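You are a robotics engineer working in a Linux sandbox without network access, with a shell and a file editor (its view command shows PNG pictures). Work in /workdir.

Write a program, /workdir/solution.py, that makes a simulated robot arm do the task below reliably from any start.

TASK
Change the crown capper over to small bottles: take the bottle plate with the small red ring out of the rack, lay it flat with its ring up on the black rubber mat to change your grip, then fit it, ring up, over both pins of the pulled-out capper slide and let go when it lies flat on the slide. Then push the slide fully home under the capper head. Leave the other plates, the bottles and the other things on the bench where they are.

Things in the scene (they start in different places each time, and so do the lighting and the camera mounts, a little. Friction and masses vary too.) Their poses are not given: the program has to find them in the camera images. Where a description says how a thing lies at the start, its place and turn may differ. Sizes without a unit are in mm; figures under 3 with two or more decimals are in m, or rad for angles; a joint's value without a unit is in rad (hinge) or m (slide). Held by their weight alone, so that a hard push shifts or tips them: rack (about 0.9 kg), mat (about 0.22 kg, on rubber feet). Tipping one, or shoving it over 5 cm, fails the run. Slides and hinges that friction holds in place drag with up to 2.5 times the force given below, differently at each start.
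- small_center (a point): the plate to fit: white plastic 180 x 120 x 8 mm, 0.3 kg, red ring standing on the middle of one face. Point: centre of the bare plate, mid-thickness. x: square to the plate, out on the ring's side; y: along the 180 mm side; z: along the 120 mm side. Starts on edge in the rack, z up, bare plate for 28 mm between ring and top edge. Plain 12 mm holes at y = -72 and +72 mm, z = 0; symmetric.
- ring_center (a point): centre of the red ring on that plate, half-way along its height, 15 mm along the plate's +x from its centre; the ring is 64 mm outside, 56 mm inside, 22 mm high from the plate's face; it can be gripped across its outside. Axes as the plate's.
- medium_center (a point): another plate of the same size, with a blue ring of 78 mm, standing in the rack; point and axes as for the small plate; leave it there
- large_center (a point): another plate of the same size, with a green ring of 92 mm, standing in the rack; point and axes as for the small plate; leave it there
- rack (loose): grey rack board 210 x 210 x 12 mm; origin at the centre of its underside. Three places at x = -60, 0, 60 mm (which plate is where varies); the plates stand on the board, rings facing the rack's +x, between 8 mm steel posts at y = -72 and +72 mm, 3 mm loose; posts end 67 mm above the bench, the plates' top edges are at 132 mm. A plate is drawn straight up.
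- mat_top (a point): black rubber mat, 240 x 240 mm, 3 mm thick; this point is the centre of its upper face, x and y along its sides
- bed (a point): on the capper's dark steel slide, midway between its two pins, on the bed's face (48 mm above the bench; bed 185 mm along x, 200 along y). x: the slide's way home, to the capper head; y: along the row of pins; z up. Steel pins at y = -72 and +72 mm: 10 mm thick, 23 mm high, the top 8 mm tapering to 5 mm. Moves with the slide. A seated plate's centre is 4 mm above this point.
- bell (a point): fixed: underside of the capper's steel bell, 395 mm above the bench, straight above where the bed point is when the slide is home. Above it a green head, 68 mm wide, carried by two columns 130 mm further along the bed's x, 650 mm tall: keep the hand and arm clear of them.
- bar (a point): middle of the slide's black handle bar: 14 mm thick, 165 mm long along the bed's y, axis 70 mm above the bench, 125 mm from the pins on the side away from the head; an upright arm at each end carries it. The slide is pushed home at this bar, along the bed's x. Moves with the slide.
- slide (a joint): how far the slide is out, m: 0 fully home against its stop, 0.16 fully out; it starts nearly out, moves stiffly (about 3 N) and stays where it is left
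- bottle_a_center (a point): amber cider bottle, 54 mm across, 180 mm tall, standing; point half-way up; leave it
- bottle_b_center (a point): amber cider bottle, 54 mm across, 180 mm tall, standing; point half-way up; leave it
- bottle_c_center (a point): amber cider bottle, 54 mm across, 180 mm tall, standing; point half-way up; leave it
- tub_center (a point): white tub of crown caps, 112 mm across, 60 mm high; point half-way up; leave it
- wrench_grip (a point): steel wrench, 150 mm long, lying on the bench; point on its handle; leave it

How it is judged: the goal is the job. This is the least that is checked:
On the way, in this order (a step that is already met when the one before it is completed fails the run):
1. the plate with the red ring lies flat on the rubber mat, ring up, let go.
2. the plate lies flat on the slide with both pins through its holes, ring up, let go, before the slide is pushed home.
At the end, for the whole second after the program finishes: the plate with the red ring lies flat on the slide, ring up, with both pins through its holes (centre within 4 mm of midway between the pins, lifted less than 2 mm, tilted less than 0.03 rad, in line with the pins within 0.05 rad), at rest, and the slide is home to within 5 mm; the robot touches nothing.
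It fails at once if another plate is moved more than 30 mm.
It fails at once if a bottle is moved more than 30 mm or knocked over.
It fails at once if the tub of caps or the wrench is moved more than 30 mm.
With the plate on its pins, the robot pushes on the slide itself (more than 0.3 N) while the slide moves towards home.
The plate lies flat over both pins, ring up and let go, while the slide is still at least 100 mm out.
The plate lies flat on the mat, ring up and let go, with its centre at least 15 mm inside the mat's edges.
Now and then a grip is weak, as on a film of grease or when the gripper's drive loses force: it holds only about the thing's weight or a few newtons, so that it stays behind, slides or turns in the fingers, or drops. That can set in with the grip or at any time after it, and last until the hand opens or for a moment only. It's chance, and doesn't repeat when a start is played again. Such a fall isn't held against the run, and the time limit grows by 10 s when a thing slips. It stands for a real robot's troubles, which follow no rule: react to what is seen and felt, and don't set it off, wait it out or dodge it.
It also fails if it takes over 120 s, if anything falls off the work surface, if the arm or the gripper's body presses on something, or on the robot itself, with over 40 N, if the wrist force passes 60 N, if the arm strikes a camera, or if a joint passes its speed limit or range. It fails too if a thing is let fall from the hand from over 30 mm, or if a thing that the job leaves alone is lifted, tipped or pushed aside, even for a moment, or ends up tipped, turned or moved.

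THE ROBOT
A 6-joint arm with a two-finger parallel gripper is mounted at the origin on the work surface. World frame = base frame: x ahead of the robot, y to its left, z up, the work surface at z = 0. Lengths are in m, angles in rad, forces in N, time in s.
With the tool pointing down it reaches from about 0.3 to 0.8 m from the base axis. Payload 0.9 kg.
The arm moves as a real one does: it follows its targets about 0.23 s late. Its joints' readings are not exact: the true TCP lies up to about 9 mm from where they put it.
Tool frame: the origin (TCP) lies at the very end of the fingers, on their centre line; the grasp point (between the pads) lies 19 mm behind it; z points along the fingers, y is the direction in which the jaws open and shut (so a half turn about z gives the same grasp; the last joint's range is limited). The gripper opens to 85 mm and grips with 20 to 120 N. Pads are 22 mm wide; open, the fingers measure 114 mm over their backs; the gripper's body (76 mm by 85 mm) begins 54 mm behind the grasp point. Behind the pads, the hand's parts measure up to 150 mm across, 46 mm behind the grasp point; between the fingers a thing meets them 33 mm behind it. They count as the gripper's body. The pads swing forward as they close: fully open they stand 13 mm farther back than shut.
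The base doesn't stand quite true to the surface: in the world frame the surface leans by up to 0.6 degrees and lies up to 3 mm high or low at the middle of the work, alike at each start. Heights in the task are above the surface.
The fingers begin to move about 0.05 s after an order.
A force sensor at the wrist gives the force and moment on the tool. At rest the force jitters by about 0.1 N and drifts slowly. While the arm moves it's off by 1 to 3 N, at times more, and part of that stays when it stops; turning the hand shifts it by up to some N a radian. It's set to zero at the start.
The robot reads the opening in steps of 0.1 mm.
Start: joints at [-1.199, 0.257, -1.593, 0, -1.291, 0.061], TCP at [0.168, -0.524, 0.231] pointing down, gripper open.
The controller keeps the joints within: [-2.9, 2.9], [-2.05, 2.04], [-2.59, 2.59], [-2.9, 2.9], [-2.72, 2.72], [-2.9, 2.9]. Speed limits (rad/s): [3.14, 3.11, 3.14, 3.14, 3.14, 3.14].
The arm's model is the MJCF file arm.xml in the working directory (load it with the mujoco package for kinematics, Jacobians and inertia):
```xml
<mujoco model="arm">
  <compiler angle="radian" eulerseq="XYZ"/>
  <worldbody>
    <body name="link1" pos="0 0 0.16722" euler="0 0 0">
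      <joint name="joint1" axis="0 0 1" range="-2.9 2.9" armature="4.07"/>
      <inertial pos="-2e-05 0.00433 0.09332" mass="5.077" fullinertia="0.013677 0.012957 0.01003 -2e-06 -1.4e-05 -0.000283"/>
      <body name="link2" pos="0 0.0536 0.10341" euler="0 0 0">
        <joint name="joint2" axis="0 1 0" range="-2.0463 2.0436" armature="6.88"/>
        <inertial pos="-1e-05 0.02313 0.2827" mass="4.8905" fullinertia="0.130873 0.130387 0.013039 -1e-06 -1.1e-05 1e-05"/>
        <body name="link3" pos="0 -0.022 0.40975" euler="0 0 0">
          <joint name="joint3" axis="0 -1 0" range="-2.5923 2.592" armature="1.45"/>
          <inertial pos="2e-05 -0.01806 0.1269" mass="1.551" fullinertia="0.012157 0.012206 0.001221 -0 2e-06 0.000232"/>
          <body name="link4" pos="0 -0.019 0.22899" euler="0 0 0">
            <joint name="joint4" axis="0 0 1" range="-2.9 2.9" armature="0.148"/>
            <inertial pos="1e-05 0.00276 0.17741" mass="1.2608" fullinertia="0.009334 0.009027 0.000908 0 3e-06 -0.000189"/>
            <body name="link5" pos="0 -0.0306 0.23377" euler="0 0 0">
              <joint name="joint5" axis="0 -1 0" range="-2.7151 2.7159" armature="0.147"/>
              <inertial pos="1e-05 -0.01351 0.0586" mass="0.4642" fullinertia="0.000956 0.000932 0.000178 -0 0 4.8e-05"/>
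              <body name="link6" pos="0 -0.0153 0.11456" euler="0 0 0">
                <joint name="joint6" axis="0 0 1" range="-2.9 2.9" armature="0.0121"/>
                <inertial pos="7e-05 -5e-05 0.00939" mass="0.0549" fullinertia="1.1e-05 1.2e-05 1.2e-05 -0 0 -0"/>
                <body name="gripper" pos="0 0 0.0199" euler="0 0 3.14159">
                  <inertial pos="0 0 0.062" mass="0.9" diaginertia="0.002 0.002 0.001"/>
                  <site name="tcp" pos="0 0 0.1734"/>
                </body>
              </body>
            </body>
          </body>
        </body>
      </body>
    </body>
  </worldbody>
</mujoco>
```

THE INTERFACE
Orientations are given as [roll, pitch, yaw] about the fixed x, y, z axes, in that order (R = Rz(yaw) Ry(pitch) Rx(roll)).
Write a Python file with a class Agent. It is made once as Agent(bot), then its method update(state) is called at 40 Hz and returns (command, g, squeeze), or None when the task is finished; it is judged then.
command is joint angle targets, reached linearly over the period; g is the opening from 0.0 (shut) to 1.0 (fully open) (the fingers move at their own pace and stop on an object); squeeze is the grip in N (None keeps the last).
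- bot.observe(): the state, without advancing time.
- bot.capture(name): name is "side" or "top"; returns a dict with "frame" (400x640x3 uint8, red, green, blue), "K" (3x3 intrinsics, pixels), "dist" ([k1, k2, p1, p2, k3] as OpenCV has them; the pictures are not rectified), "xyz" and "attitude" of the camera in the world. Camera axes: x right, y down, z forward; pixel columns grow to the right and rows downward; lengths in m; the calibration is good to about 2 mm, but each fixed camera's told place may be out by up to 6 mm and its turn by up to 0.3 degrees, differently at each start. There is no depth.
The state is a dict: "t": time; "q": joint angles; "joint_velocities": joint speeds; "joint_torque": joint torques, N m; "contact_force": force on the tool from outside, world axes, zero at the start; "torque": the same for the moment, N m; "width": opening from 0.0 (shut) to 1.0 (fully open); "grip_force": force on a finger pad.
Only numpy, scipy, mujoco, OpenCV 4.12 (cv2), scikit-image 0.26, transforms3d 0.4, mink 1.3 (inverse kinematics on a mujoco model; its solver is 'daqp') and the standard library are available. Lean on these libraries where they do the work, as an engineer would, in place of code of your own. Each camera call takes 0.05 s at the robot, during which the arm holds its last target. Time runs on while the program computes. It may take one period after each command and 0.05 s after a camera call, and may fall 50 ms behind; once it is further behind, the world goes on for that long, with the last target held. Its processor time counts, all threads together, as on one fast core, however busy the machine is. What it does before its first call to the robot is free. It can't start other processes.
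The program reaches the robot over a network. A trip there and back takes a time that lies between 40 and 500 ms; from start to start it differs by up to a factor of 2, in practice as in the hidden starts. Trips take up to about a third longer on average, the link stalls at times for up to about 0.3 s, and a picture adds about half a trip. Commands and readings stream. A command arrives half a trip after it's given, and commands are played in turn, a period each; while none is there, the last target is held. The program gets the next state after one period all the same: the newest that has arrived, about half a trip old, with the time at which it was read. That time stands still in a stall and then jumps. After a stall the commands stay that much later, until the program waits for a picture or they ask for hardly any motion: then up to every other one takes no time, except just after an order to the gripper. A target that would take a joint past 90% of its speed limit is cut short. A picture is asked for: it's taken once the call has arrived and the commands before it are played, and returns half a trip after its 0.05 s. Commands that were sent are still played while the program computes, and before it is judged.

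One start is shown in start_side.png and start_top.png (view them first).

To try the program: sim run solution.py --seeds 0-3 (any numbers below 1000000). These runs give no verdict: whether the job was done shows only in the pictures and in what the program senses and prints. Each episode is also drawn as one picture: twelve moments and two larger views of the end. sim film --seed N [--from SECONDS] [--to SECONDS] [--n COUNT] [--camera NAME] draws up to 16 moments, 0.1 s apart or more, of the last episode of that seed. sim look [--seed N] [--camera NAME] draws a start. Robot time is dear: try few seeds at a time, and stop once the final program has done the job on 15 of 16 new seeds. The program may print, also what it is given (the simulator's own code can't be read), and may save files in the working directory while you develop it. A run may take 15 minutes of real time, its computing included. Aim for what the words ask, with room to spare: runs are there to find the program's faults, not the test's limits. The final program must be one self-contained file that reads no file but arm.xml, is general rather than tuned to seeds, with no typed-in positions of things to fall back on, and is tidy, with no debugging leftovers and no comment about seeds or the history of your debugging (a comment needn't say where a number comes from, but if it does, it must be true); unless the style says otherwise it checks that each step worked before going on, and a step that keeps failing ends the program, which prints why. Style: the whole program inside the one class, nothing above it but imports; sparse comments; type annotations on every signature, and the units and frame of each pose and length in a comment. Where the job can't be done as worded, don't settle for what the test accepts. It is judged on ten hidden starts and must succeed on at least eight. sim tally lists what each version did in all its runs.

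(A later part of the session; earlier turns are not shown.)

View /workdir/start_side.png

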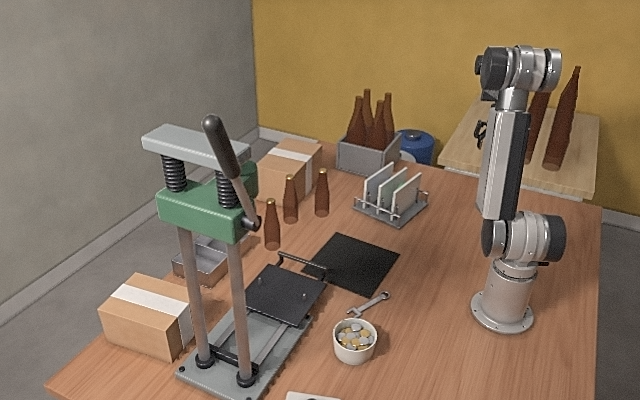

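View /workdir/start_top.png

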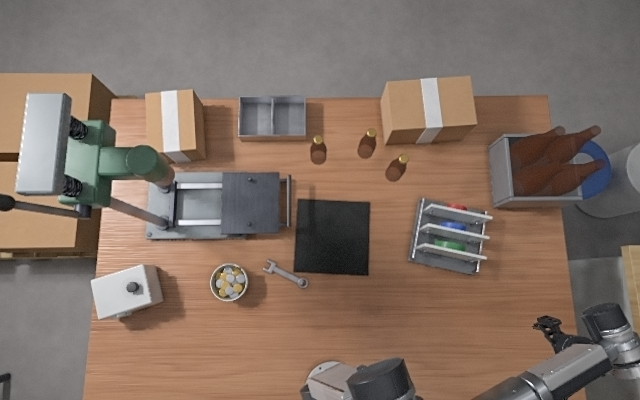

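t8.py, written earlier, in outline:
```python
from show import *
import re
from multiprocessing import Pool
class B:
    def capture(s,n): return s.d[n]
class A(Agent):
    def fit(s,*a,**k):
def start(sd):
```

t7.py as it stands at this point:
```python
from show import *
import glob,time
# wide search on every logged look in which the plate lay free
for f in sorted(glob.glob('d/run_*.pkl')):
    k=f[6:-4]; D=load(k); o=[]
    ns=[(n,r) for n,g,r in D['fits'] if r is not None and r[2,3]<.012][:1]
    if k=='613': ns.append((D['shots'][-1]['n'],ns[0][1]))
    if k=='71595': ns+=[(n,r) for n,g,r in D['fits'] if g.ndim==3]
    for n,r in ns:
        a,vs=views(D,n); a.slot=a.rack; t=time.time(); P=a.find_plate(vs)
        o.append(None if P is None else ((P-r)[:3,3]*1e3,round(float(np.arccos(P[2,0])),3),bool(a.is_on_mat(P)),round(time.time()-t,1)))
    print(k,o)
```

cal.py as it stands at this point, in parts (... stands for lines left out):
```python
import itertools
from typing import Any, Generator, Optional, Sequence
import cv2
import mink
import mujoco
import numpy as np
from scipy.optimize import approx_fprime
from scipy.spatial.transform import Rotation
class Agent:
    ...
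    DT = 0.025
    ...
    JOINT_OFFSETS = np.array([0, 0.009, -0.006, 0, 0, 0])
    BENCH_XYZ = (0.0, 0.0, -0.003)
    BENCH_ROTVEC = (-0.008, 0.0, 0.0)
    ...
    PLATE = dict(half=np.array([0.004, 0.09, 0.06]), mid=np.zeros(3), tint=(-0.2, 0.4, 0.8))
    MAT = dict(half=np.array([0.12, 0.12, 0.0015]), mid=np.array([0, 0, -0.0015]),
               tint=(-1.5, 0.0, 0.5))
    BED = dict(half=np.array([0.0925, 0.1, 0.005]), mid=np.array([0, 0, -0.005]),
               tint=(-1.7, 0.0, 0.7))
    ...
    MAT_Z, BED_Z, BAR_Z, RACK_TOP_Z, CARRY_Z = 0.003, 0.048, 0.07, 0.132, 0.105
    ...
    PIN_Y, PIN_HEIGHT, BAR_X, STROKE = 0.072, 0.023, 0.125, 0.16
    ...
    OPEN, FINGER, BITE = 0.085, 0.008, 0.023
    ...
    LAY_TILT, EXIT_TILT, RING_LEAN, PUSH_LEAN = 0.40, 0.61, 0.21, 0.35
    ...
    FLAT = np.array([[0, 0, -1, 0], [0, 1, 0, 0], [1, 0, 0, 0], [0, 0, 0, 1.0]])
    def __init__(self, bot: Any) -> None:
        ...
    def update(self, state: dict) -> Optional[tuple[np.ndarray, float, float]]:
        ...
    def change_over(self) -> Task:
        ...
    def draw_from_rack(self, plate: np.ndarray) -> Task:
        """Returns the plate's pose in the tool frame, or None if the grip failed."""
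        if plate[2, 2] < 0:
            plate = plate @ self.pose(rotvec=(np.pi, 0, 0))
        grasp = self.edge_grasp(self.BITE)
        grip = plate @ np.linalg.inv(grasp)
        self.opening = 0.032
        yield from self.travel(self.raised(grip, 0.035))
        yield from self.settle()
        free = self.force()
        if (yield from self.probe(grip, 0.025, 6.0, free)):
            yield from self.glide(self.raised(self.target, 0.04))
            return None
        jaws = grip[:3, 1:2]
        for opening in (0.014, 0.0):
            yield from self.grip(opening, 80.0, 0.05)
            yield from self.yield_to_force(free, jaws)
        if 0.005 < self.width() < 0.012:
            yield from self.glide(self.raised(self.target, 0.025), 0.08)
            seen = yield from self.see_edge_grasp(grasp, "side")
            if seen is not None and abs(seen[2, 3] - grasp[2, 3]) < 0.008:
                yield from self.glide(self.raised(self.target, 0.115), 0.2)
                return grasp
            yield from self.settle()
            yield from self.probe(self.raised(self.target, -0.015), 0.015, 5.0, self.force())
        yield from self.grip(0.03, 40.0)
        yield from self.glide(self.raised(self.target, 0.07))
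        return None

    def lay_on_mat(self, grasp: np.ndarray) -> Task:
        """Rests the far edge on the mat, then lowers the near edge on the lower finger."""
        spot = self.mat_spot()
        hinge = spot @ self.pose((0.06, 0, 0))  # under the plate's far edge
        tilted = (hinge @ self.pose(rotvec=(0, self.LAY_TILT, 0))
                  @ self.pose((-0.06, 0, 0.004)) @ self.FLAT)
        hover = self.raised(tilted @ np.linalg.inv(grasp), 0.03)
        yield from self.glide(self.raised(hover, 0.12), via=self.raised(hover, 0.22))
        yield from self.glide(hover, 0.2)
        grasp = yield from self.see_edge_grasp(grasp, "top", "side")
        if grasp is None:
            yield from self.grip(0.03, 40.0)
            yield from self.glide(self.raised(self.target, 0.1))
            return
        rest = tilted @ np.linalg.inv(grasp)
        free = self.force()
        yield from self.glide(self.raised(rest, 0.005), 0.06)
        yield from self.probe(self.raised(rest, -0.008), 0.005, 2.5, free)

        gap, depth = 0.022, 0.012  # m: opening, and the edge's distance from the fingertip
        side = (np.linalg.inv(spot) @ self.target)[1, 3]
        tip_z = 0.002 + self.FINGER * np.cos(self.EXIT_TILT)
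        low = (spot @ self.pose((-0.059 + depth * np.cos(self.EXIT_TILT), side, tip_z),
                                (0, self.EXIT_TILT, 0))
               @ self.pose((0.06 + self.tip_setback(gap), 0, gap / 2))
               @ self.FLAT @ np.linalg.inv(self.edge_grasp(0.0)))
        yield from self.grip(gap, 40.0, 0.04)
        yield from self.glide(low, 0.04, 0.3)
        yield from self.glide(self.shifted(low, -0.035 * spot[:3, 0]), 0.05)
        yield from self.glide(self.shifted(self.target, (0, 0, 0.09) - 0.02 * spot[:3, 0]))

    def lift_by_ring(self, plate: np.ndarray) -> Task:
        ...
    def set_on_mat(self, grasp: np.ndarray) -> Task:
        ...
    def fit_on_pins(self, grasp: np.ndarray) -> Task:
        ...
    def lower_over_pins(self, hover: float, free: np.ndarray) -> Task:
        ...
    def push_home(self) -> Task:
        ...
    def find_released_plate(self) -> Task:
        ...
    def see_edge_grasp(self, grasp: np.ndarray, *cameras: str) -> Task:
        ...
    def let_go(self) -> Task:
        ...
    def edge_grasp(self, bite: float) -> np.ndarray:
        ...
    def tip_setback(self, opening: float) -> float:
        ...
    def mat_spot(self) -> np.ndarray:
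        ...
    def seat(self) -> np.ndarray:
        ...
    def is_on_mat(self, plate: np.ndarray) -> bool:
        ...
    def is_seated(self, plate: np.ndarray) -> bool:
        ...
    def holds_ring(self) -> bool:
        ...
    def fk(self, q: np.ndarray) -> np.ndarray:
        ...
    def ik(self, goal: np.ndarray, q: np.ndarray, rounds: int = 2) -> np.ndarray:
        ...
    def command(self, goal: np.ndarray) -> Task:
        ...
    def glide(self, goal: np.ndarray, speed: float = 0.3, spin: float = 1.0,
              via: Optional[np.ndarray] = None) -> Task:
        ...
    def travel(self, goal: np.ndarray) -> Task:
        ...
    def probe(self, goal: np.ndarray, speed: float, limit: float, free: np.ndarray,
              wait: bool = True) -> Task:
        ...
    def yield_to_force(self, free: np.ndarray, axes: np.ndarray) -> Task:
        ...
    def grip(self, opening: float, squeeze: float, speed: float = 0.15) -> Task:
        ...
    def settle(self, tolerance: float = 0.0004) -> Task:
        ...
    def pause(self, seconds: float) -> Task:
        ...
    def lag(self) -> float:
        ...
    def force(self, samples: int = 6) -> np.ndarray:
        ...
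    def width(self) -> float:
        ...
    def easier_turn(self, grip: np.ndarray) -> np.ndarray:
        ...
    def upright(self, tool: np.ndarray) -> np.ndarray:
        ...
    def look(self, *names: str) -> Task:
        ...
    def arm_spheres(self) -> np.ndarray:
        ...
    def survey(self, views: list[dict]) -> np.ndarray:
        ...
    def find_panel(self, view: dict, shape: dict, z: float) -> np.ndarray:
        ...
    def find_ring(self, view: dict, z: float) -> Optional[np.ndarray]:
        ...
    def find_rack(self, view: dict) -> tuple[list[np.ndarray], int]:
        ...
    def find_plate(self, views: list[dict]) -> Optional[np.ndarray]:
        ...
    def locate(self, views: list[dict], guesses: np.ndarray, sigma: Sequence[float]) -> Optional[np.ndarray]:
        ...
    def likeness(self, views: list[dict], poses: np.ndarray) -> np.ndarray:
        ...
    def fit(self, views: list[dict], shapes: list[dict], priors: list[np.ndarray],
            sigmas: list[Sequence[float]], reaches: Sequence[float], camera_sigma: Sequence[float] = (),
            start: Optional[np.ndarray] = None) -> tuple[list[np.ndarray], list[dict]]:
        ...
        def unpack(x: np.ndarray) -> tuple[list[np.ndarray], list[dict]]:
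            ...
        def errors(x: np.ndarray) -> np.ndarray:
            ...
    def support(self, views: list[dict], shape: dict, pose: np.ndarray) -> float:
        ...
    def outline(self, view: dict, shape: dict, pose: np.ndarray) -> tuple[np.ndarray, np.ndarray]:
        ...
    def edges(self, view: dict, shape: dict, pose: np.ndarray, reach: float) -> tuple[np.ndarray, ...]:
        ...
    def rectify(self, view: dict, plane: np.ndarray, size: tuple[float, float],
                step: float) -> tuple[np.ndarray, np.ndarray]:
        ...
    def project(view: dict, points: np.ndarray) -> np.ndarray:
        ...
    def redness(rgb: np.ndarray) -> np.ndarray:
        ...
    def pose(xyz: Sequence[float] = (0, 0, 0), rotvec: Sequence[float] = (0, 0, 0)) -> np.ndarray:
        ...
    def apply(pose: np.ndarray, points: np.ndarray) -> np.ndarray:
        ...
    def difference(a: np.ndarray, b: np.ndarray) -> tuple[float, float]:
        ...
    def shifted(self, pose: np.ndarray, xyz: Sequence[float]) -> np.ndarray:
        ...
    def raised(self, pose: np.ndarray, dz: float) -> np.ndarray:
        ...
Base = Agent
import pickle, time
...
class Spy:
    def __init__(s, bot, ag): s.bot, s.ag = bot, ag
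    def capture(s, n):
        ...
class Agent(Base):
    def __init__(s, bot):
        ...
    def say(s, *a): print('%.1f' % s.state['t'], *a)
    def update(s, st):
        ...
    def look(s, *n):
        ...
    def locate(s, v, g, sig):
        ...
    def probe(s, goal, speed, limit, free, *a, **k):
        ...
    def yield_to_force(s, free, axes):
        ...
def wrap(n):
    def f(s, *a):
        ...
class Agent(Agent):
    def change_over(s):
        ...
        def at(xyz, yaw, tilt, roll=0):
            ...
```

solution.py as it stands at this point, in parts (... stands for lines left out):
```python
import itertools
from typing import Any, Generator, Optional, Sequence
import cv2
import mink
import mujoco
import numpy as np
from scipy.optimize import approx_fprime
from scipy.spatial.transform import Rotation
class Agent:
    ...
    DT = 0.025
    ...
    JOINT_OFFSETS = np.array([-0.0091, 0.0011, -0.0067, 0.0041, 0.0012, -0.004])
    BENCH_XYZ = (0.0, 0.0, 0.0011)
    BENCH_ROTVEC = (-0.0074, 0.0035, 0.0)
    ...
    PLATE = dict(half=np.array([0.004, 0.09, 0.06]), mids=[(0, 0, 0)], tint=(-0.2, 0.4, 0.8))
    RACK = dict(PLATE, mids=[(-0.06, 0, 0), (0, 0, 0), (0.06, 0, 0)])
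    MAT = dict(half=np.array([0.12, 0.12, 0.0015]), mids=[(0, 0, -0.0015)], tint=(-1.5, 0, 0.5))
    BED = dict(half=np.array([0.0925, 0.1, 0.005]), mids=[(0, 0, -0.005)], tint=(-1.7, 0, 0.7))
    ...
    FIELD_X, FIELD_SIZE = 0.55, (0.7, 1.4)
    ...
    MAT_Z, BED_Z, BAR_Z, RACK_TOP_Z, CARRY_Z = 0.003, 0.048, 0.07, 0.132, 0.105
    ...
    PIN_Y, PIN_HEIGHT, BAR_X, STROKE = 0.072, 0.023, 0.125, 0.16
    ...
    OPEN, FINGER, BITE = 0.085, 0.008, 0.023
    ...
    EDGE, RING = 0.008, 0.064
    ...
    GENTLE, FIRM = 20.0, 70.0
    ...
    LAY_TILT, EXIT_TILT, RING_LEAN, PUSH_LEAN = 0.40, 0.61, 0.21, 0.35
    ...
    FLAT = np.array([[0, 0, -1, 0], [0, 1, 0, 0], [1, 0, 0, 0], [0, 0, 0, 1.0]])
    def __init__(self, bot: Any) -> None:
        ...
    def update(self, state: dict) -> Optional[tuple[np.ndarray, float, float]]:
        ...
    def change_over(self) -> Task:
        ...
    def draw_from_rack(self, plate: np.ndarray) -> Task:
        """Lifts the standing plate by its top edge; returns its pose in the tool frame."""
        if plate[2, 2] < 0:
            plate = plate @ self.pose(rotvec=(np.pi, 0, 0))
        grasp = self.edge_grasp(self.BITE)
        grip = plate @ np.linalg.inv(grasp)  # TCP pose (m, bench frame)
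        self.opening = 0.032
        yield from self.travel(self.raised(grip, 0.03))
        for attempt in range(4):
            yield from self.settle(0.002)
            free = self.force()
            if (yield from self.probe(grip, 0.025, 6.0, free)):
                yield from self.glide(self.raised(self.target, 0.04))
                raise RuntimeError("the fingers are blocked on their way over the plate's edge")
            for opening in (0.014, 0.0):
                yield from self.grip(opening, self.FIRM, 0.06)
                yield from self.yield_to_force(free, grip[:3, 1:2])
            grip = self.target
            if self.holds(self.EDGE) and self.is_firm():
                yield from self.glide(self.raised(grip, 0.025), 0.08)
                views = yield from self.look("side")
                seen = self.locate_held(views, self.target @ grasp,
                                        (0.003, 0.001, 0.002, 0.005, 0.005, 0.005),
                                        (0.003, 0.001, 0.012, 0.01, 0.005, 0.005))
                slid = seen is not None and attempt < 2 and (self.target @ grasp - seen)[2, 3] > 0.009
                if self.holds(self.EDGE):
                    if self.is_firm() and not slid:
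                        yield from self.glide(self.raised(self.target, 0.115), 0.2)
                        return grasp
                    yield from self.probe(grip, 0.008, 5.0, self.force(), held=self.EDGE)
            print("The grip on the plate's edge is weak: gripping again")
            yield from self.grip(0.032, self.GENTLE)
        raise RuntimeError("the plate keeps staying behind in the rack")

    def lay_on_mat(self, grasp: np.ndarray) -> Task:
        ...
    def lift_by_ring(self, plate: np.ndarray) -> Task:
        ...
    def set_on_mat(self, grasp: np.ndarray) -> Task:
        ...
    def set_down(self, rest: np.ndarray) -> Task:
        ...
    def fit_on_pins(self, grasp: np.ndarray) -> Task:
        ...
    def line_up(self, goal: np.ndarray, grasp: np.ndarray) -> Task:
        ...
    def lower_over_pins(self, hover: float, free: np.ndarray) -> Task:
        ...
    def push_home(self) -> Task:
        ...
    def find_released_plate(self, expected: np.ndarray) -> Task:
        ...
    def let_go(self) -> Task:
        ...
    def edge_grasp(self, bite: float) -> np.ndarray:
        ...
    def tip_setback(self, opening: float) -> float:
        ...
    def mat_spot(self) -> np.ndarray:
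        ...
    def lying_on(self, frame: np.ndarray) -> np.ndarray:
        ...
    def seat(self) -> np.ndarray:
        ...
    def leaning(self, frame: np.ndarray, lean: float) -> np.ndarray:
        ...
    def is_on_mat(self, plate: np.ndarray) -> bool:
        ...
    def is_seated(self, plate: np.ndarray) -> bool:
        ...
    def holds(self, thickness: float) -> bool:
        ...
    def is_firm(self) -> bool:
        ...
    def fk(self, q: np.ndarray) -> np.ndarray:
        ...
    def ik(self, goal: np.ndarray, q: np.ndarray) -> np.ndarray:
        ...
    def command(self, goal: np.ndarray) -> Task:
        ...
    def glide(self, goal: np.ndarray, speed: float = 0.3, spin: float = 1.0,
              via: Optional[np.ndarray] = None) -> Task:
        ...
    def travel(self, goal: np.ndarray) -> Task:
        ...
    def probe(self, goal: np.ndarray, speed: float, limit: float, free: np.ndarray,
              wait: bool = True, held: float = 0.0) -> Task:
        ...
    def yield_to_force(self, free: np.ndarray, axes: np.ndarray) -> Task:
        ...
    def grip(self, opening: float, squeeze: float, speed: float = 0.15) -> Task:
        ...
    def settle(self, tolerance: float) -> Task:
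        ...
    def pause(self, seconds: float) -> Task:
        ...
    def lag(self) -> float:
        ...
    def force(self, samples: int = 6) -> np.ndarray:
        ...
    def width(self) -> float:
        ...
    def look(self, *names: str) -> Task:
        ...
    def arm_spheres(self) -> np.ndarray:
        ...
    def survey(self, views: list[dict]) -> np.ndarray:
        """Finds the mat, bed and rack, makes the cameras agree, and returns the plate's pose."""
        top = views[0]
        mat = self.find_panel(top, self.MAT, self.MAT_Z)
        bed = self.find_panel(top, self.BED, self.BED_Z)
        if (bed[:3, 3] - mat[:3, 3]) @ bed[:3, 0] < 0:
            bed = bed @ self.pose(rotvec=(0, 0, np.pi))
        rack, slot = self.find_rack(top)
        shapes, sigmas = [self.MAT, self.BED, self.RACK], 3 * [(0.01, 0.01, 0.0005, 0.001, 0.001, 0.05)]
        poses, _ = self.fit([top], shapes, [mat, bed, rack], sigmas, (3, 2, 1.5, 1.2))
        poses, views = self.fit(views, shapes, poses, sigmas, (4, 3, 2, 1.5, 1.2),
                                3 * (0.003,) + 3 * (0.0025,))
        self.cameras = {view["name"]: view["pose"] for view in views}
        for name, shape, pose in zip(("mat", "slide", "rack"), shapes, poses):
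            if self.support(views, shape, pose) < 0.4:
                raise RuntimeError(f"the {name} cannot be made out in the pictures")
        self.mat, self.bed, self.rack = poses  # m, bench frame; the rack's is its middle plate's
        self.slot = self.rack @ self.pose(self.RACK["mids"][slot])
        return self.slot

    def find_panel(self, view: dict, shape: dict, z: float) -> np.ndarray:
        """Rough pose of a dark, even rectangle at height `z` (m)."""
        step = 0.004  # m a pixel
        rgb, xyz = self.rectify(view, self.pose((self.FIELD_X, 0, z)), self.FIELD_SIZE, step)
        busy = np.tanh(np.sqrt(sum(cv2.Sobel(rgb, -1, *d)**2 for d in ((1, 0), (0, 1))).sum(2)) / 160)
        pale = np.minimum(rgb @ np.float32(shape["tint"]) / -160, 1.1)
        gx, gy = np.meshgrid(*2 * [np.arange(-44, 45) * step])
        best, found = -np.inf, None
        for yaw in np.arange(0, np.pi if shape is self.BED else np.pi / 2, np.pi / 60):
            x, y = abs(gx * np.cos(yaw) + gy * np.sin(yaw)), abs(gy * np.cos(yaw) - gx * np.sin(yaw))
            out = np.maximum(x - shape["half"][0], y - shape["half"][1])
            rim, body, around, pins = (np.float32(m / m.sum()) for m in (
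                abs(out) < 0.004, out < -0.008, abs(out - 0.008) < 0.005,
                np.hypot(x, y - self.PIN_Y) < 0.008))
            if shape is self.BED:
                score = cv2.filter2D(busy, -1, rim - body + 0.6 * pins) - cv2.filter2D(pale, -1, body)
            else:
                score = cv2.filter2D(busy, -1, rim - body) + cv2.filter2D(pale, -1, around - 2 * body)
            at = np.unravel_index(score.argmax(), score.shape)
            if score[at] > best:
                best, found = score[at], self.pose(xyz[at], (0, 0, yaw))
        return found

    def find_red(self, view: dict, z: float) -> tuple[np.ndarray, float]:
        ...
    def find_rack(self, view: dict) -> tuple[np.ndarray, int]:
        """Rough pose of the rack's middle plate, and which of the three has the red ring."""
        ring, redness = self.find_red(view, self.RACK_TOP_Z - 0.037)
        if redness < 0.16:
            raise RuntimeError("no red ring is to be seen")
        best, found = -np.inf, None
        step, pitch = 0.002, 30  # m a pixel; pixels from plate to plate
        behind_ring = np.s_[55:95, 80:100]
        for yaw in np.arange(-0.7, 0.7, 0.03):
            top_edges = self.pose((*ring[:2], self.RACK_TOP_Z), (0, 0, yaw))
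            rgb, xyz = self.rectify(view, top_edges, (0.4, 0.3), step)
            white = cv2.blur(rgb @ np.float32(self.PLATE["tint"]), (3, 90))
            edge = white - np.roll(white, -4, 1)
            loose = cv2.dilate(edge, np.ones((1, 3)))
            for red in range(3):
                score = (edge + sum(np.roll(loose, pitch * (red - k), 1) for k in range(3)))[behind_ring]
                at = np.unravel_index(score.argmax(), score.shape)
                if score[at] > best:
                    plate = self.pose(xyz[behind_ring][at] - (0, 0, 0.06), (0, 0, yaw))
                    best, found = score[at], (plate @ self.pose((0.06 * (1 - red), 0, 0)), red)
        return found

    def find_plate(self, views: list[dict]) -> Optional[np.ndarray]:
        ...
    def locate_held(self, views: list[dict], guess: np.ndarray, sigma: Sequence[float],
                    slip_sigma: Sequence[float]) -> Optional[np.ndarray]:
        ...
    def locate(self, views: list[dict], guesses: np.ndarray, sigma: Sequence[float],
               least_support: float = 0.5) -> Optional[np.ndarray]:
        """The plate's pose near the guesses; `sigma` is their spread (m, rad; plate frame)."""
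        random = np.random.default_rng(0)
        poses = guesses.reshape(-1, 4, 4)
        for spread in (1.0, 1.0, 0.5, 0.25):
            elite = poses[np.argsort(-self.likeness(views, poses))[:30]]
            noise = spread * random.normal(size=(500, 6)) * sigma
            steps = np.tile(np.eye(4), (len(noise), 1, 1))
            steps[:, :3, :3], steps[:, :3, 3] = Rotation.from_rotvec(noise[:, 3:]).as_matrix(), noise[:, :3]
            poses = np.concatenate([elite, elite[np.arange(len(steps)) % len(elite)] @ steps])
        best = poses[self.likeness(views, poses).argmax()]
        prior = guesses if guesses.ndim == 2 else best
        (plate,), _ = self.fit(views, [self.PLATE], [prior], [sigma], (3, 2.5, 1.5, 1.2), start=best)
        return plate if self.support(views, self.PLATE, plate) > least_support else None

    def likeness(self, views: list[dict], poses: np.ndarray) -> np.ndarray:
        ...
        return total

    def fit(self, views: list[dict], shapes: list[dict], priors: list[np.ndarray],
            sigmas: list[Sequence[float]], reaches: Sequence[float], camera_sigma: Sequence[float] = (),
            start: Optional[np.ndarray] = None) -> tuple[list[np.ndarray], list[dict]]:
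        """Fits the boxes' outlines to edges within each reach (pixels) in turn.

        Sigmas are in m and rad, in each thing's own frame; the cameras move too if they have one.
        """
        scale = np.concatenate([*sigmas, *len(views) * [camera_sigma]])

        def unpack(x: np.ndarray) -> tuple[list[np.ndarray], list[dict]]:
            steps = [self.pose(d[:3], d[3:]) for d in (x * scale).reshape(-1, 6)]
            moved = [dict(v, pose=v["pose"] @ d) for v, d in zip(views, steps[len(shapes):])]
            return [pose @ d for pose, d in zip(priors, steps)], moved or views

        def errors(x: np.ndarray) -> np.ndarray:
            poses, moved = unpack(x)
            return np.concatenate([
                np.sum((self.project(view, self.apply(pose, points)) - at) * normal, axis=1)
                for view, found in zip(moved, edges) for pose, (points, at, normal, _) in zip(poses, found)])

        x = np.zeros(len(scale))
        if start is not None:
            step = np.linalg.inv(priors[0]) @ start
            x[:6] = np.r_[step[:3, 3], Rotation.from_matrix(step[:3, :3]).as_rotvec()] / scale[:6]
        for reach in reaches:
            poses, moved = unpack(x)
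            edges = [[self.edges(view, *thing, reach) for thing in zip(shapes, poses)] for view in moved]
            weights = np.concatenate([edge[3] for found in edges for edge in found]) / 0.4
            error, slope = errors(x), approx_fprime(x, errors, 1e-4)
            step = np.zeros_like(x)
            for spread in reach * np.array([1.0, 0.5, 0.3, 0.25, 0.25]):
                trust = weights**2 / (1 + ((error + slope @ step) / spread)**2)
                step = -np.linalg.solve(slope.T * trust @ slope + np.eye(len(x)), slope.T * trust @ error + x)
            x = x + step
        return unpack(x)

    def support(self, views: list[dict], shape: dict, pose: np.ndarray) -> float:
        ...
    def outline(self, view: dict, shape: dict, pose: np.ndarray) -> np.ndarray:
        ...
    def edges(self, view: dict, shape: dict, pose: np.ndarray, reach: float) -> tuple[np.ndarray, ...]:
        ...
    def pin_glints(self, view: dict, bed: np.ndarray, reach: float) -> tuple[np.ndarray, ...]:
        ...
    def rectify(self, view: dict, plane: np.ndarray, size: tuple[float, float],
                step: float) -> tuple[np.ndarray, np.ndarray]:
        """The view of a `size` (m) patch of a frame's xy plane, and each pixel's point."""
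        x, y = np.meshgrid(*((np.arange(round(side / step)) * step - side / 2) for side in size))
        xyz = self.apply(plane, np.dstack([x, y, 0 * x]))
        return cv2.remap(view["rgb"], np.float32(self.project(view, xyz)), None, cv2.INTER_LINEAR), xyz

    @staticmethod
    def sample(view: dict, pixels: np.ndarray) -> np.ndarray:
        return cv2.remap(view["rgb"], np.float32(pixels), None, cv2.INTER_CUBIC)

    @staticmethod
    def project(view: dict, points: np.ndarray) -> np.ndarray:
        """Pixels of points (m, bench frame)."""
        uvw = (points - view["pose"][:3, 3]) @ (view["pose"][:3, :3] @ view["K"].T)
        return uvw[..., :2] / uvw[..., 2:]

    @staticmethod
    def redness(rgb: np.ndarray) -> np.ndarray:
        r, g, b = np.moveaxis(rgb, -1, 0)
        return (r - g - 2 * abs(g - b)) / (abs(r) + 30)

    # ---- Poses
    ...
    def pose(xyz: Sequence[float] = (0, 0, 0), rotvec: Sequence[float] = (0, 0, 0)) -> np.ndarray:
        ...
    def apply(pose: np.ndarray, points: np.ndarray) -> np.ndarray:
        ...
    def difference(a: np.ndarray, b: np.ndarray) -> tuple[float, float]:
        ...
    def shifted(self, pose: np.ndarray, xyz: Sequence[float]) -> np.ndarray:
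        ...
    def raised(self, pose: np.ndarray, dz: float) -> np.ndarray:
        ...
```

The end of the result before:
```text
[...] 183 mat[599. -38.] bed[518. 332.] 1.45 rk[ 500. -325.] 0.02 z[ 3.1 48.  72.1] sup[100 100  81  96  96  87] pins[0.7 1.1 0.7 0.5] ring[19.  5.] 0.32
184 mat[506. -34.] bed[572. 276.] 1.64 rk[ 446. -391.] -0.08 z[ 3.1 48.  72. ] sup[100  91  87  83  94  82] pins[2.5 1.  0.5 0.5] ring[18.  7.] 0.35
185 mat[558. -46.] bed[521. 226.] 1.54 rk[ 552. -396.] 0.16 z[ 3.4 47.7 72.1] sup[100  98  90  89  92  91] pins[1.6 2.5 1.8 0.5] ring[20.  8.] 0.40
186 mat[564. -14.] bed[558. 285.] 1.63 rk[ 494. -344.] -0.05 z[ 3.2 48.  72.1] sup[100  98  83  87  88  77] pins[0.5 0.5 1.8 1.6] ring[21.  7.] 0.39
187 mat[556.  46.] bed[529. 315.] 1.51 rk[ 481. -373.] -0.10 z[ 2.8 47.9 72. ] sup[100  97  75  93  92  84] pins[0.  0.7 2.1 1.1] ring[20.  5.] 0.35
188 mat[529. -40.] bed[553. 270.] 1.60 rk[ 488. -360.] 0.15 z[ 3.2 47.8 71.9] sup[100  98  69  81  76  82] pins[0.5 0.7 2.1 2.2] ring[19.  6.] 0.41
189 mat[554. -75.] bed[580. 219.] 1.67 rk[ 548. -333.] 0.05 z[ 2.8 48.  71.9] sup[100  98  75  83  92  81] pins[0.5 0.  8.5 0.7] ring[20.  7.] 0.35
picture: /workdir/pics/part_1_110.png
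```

```bash
cd /workdir; cat solution.py tail.py > dev.py; cat >> dev.py <<'E'

class Agent(Agent):
    def lay_on_mat(s,g):
        raise RuntimeError('enough')
        yield
E
sim run dev.py --seeds 110 | cut -c1-150; cat > t9.py <<'E'
from t8 import *
import inspect,textwrap
src=textwrap.dedent(inspect.getsource(Agent.find_panel)).replace("best, found = -np.inf, None","M=np.full(pale.shape,-9.)").replace("at = np.unravel_index(score.argmax(), score.shape)","M=np.maximum(M,score)").replace("if score[at] > best:","if 0:").replace("return found","return M,xyz")
exec(src)
def two(sd):
    a,v,b=start(sd); o=[]; mat=None
    for sh,z in ((a.MAT,.003),(a.BED,.048)):
        M,xyz=find_panel(a,v[0],sh,z)
        if mat is not None: M[np.linalg.norm(xyz[...,:2]-mat,axis=2)<.12]=-9
        for i in range(2):
            at=np.unravel_index(M.argmax(),M.shape); p=xyz[at][:2]; o+=[M[at],*p]; M[np.linalg.norm(xyz[...,:2]-p,axis=2)<.02]=-9
            if mat is None: mat=p
    return [sd]+o
if __name__=='__main__':
    with Pool(4) as p: R=np.array(p.map(two,list(ids)))
    np.set_printoptions(precision=3)
    print(R[np.argsort(R[:,1]-R[:,4])[:6]][:,:7]); print(R[np.argsort(R[:,7]-R[:,10])[:12]][:,[0,7,8,9,10,11,12]])
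E
OMP_NUM_THREADS=1 python t9.py
```

```text
seed 110: ran (7.98 s, 0.72 s of it while the program computed)
  peaks (forces smoothed over 0.04 s; joint_speed as a share of its limit): {'wrist_N': 8.62, 'joint_speed': 0.34}
  printed:
    0.6 draw_from_rack
    6.0   probe True left 2.5 peak [2.9 2.  8.1] end [2.4 1.1 7.8]
    Stopped at 6.5 s: the fingers are blocked on their way over the plate's edge
    id 3877
seed 110 drawn, picture: /workdir/pics/film_156_110.png
1 run
[[181.      0.827   0.58    0.016   0.52    0.584  -0.012]
 [169.      0.495   0.556   0.06    0.178   0.556   0.028]
 [ 13.      0.586   0.552   0.056   0.26    0.552   0.036]
 [158.      0.66    0.468   0.048   0.33    0.468   0.028]
 [ 22.      0.73    0.516   0.036   0.388   0.516   0.016]
 [160.      0.709   0.52    0.056   0.345   0.596   0.244]]
[[144.      0.082   0.488   0.248  -0.084   0.608   0.668]
 [177.      0.098   0.58    0.252  -0.078   0.652   0.58 ]
 [125.      0.229   0.5     0.256   0.035   0.516   0.148]
 [179.      0.352   0.564   0.276   0.069   0.52    0.176]
 [ 15.      0.242   0.516   0.288  -0.051   0.684  -0.668]
 [189.      0.416   0.584   0.224   0.122   0.652   0.696]
 [153.      0.169   0.556   0.284  -0.126   0.684  -0.668]
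 [163.      0.527   0.572   0.208   0.232   0.632   0.684]
 [158.      0.228   0.564   0.232  -0.088   0.5    -0.328]
 [127.      0.357   0.576   0.22    0.038   0.616   0.692]
 [155.      0.28    0.536   0.288  -0.045   0.452  -0.336]
 [175.      0.256   0.5     0.284  -0.085   0.48   -0.364]]
```

```bash
cd /workdir; cat > t10.py <<'E'
from t8 import *
def two(sd):
    a,v,b=start(sd); view=v[0]; mat=a.find_panel(view,a.MAT,.003)[:2,3]; step=.004; shape=a.BED
    rgb, xyz = a.rectify(view, a.pose((a.FIELD_X, 0, .048)), a.FIELD_SIZE, step)
    busy = np.tanh(np.sqrt(sum(cv2.Sobel(rgb, -1, *d)**2 for d in ((1, 0), (0, 1))).sum(2)) / 160)
    pale = np.minimum(rgb @ np.float32(shape["tint"]) / -160, 1.1)
    chroma=np.minimum(np.ptp(rgb,axis=2)/(rgb.max(2)+20),.4)
    gx, gy = np.meshgrid(*2 * [np.arange(-44, 45) * step]); Ms=[np.full(pale.shape,-9.) for _ in range(4)]
    for yaw in np.arange(0,np.pi,np.pi/60):
        x, y = abs(gx * np.cos(yaw) + gy * np.sin(yaw)), abs(gy * np.cos(yaw) - gx * np.sin(yaw))
        out = np.maximum(x - shape["half"][0], y - shape["half"][1])
        rim, body, pins = (np.float32(m / m.sum()) for m in (abs(out) < 0.004, out < -0.008, np.hypot(x, y - .072) < 0.008))
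        F=lambda i,k:cv2.filter2D(i,-1,k); r,bo,pi,pa,ch=F(busy,rim),F(busy,body),F(busy,pins),F(pale,body),F(chroma,body)
        for M,sc in zip(Ms,(r-bo+.6*pi-pa, r-2*bo+.6*pi-.5*pa-2*ch, r-3*bo+.8*pi-.5*pa-2*ch, r-2*bo+pi-.3*pa-2*ch)): np.maximum(M,sc,out=M)
    o=[]; ref=None
    for M in Ms:
        M[np.linalg.norm(xyz[...,:2]-mat,axis=2)<.12]=-9
        if ref is None: ref=xyz[np.unravel_index(M.argmax(),M.shape)]
        near=np.linalg.norm(xyz-ref,axis=2)<.02; o.append(M[near].max()-M[~near].max())
    return [sd]+o
if __name__=='__main__':
    with Pool(4) as p: R=np.array(p.map(two,list(ids)))
    np.set_printoptions(precision=2)
    for j in range(1,5): i=np.argsort(R[:,j])[:6]; print(R[i,0],R[i,j],np.median(R[:,j]))
E
OMP_NUM_THREADS=1 python t10.py
```

```text
[144. 177. 125. 179.  15. 189.] [0.17 0.18 0.19 0.28 0.29 0.29] 0.4307277798652649
[144.  21. 155. 166. 179. 175.] [0.38 0.39 0.41 0.42 0.43 0.44] 0.5218516737222672
[155. 144. 166. 182. 164.  21.] [0.43 0.46 0.48 0.5  0.51 0.51] 0.6519894450902939
[182. 144.  21. 125. 155. 166.] [0.28 0.29 0.32 0.33 0.33 0.33] 0.5428678244352341
```

```bash
cd /workdir; python - <<'E'
s=open('solution.py').read()
def between(a,b,new):
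    global s
    i=s.index(a); j=s.index(b,i); s=s[:i]+new+s[j:]
def rep(a,b):
    global s
    assert s.count(a)==1,(a,s.count(a)); s=s.replace(a,b)
between("        top = views[0]\n","        if (bed[:3, 3] - mat",'''        top, side = views
        mat = self.find_panel(top, self.MAT, self.MAT_Z)
        bed = self.find_panel(top, self.BED, self.BED_Z, beside=mat)
''')
between("        poses, views = self.fit(views, shapes","        self.mat, self.bed, self.rack = poses",'''        start = np.zeros((len(shapes) + len(views), 6))
        start[-1, 3:5] = self.find_aim_error(side, shapes, poses)
        poses, views = self.fit(views, shapes, poses, sigmas, (3, 2.5, 2, 1.5, 1.2),
                                3 * (0.003,) + 3 * (0.0025,), start)
        self.cameras = {view["name"]: view["pose"] for view in views}
        for name, shape, pose in zip(("mat", "slide", "rack"), shapes, poses):
            if min(self.support([view], shape, pose) for view in views) < 0.4:
                raise RuntimeError(f"the {name} cannot be made out in both pictures")
''')
between("    def find_panel","        gx, gy =",'''    def find_aim_error(self, view: dict, shapes: list[dict], poses: list[np.ndarray]) -> tuple[float, float]:
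        """The camera's turn (rad, about its x and y) that best lays the things' outlines on edges."""
        points = np.vstack([self.apply(pose, self.outline(view, shape, pose)[0])
                            for shape, pose in zip(shapes, poses)])
        busy = dict(rgb=self.busyness(cv2.GaussianBlur(view["rgb"], (0, 0), 0.8)))

        def overlap(turn: tuple[float, float]) -> float:
            turned = dict(view, pose=view["pose"] @ self.pose(rotvec=(*turn, 0)))
            return self.sample(busy, self.project(turned, points)[None]).mean()

        return max(itertools.product(np.linspace(-0.02, 0.02, 21), repeat=2), key=overlap)

    def find_panel(self, view: dict, shape: dict, z: float, beside: Optional[np.ndarray] = None) -> np.ndarray:
        """Rough pose of a dark, even rectangle at height `z` (m), other than the one at `beside`."""
        step = 0.004  # m a pixel
        rgb, xyz = self.rectify(view, self.pose((self.FIELD_X, 0, z)), self.FIELD_SIZE, step)
        busy = self.busyness(rgb)
        pale = np.minimum(rgb @ np.float32(shape["tint"]) / -160, 1.1)
        colourful = np.minimum(np.ptp(rgb, axis=2) / (rgb.max(2) + 20), 0.4)
        taken = beside is not None and np.linalg.norm(xyz[..., :2] - beside[:2, 3], axis=2) < 0.12
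''')
rep('''                score = cv2.filter2D(busy, -1, rim - body + 0.6 * pins) - cv2.filter2D(pale, -1, body)
''','''                score = (cv2.filter2D(busy, -1, rim - 3 * body + 0.8 * pins)
                         - cv2.filter2D(0.5 * pale + 2 * colourful, -1, body))
''')
rep('''around - 2 * body)
            at =''','''around - 2 * body)
            score[taken] = -np.inf
            at =''')
rep('''    def find_panel(self, view: dict, shape: dict, z: float, beside: Optional[np.ndarray] = None) -> np.ndarray:''','''    def find_panel(self, view: dict, shape: dict, z: float,
                   beside: Optional[np.ndarray] = None) -> np.ndarray:''')
rep('''    @staticmethod
    def redness''','''    @staticmethod
    def busyness(rgb: np.ndarray) -> np.ndarray:
        """Edge strength from 0 to 1."""
        return np.tanh(np.sqrt(sum(cv2.Sobel(rgb, -1, *d)**2 for d in ((1, 0), (0, 1))).sum(2)) / 160)

    @staticmethod
    def redness''')
rep('''        (plate,), _ = self.fit(views, [self.PLATE], [prior], [sigma], (3, 2.5, 1.5, 1.2), start=best)
''','''        step = np.linalg.inv(prior) @ best
        start = np.r_[step[:3, 3], Rotation.from_matrix(step[:3, :3]).as_rotvec()]
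        (plate,), _ = self.fit(views, [self.PLATE], [prior], [sigma], (3, 2.5, 1.5, 1.2), start=start)
''')
between("        x = np.zeros(len(scale))\n","        for reach in reaches:","        x = np.zeros(len(scale)) if start is None else start.ravel() / scale\n")
rep("        Sigmas are in m and rad, in each thing's own frame; the cameras move too if they have one.\n","        Sigmas and the offsets to `start` from are in m and rad, in each thing's own frame; the\n        cameras move too if they have a sigma.\n")
rep('''                yield from self.glide(self.raised(self.target, 0.04))
                raise RuntimeError("the fingers are blocked on their way over the plate's edge")
''','''                print("A finger is blocked on its way over the plate's edge: moving over")
                away = 0.004 * np.sign((self.force() - free) @ grip[:3, 1]) * grip[:3, 1]
                grip = self.shifted(grip, away)
                yield from self.glide(self.raised(self.target, 0.02))
                yield from self.glide(self.raised(grip, 0.03))
                continue
''')
rep('"the plate keeps staying behind in the rack"','"the plate cannot be drawn from the rack"')
s=s.replace("self.opening = 0.032","self.opening = 0.03").replace("self.grip(0.032,","self.grip(0.03,")
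open('solution.py','w').write(s)
E
OMP_NUM_THREADS=1 python t8.py > d/s.txt; grep -E "^(110|115|124|116|163|144) |cannot" d/s.txt; python - <<'E'
import re,numpy as np
L=[l for l in open('/workdir/d/s.txt') if 'sup' in l]
S=np.array([[int(x) for x in re.search(r'sup\[(.*?)\]',l)[1].split()] for l in L]); print(len(L),S.min(0))
P=np.array([[float(x) for x in re.search(r'pins\[(.*?)\]',l)[1].split()] for l in L])
for l,p in zip(L,P):
    if p[:2].min()>2 or p[2:].min()>2.5: print(l)
E
python t7.py | cut -c1-100 | head -5; awk 'length>110{print FNR": "length}' solution.py
```

```text
110 mat[530.   7.] bed[567. 287.] 1.57 rk[ 509. -374.] -0.21 z[ 3.  47.8 72.1] sup[100 100  87  81  96  75] pins[0.  0.5 1.4 0.7] ring[21.  4.] 0.31
115 mat[528.  25.] bed[568. 295.] 1.67 rk[ 439. -420.] -0.24 z[ 3.2 47.9 71.9] sup[100  97  71  80  92  78] pins[ 1.8 13.4  0.5  2.7] ring[19.  5.] 0.37
116 mat[463.  56.] bed[589. 245.] 1.72 rk[ 458. -328.] -0.03 z[ 2.9 48.2 71.8] sup[88 87 80 74 89 78] pins[10.5 10.5 10.1  0. ] ring[18.  8.] 0.28
124 mat[493. -57.] bed[576. 244.] 1.65 rk[ 547. -350.] 0.12 z[ 3.  48.2 72. ] sup[100  97  74  84  87  84] pins[1.1 0.  1.6 2.1] ring[19.  6.] 0.34
144 mat[519.  14.] bed[492. 245.] 1.45 rk[ 475. -356.] -0.01 z[ 3.3 47.8 72. ] sup[92 85 60 89 90 72] pins[0.5 0.  2.5 0.5] ring[21.  8.] 0.36
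163 mat[525.  60.] bed[572. 207.] 1.66 rk[ 542. -388.] 0.08 z[ 3.3 47.7 71.9] sup[75 72 77 75 88 76] pins[ 1.1  0.5 11.8  2.8] ring[18.  9.] 0.37
104 [75 72 60 66 76 65]
116 mat[463.  56.] bed[589. 245.] 1.72 rk[ 458. -328.] -0.03 z[ 2.9 48.2 71.8] sup[88 87 80 74 89 78] pins[10.5 10.5 10.1  0. ] ring[18.  8.] 0.28

163 mat[525.  60.] bed[572. 207.] 1.66 rk[ 542. -388.] 0.08 z[ 3.3 47.7 71.9] sup[75 72 77 75 88 76] pins[ 1.1  0.5 11.8  2.8] ring[18.  9.] 0.37

30567 [(array([-0. ,  0. , -0.2]), 0.006, True, 0.2)]
32263 [(array([-0. ,  0.2, -1.1]), 0.013, True, 0.2)]
33392 [(array([ 0.1, -0.1, -1.3]), 0.005, True, 0.2)]
34954 [(array([-0.1,  0.6, -0.2]), 0.006, True, 0.2)]
35867 [(array([-0. ,  0.4,  0.4]), 0.019, True, 0.2)]
```

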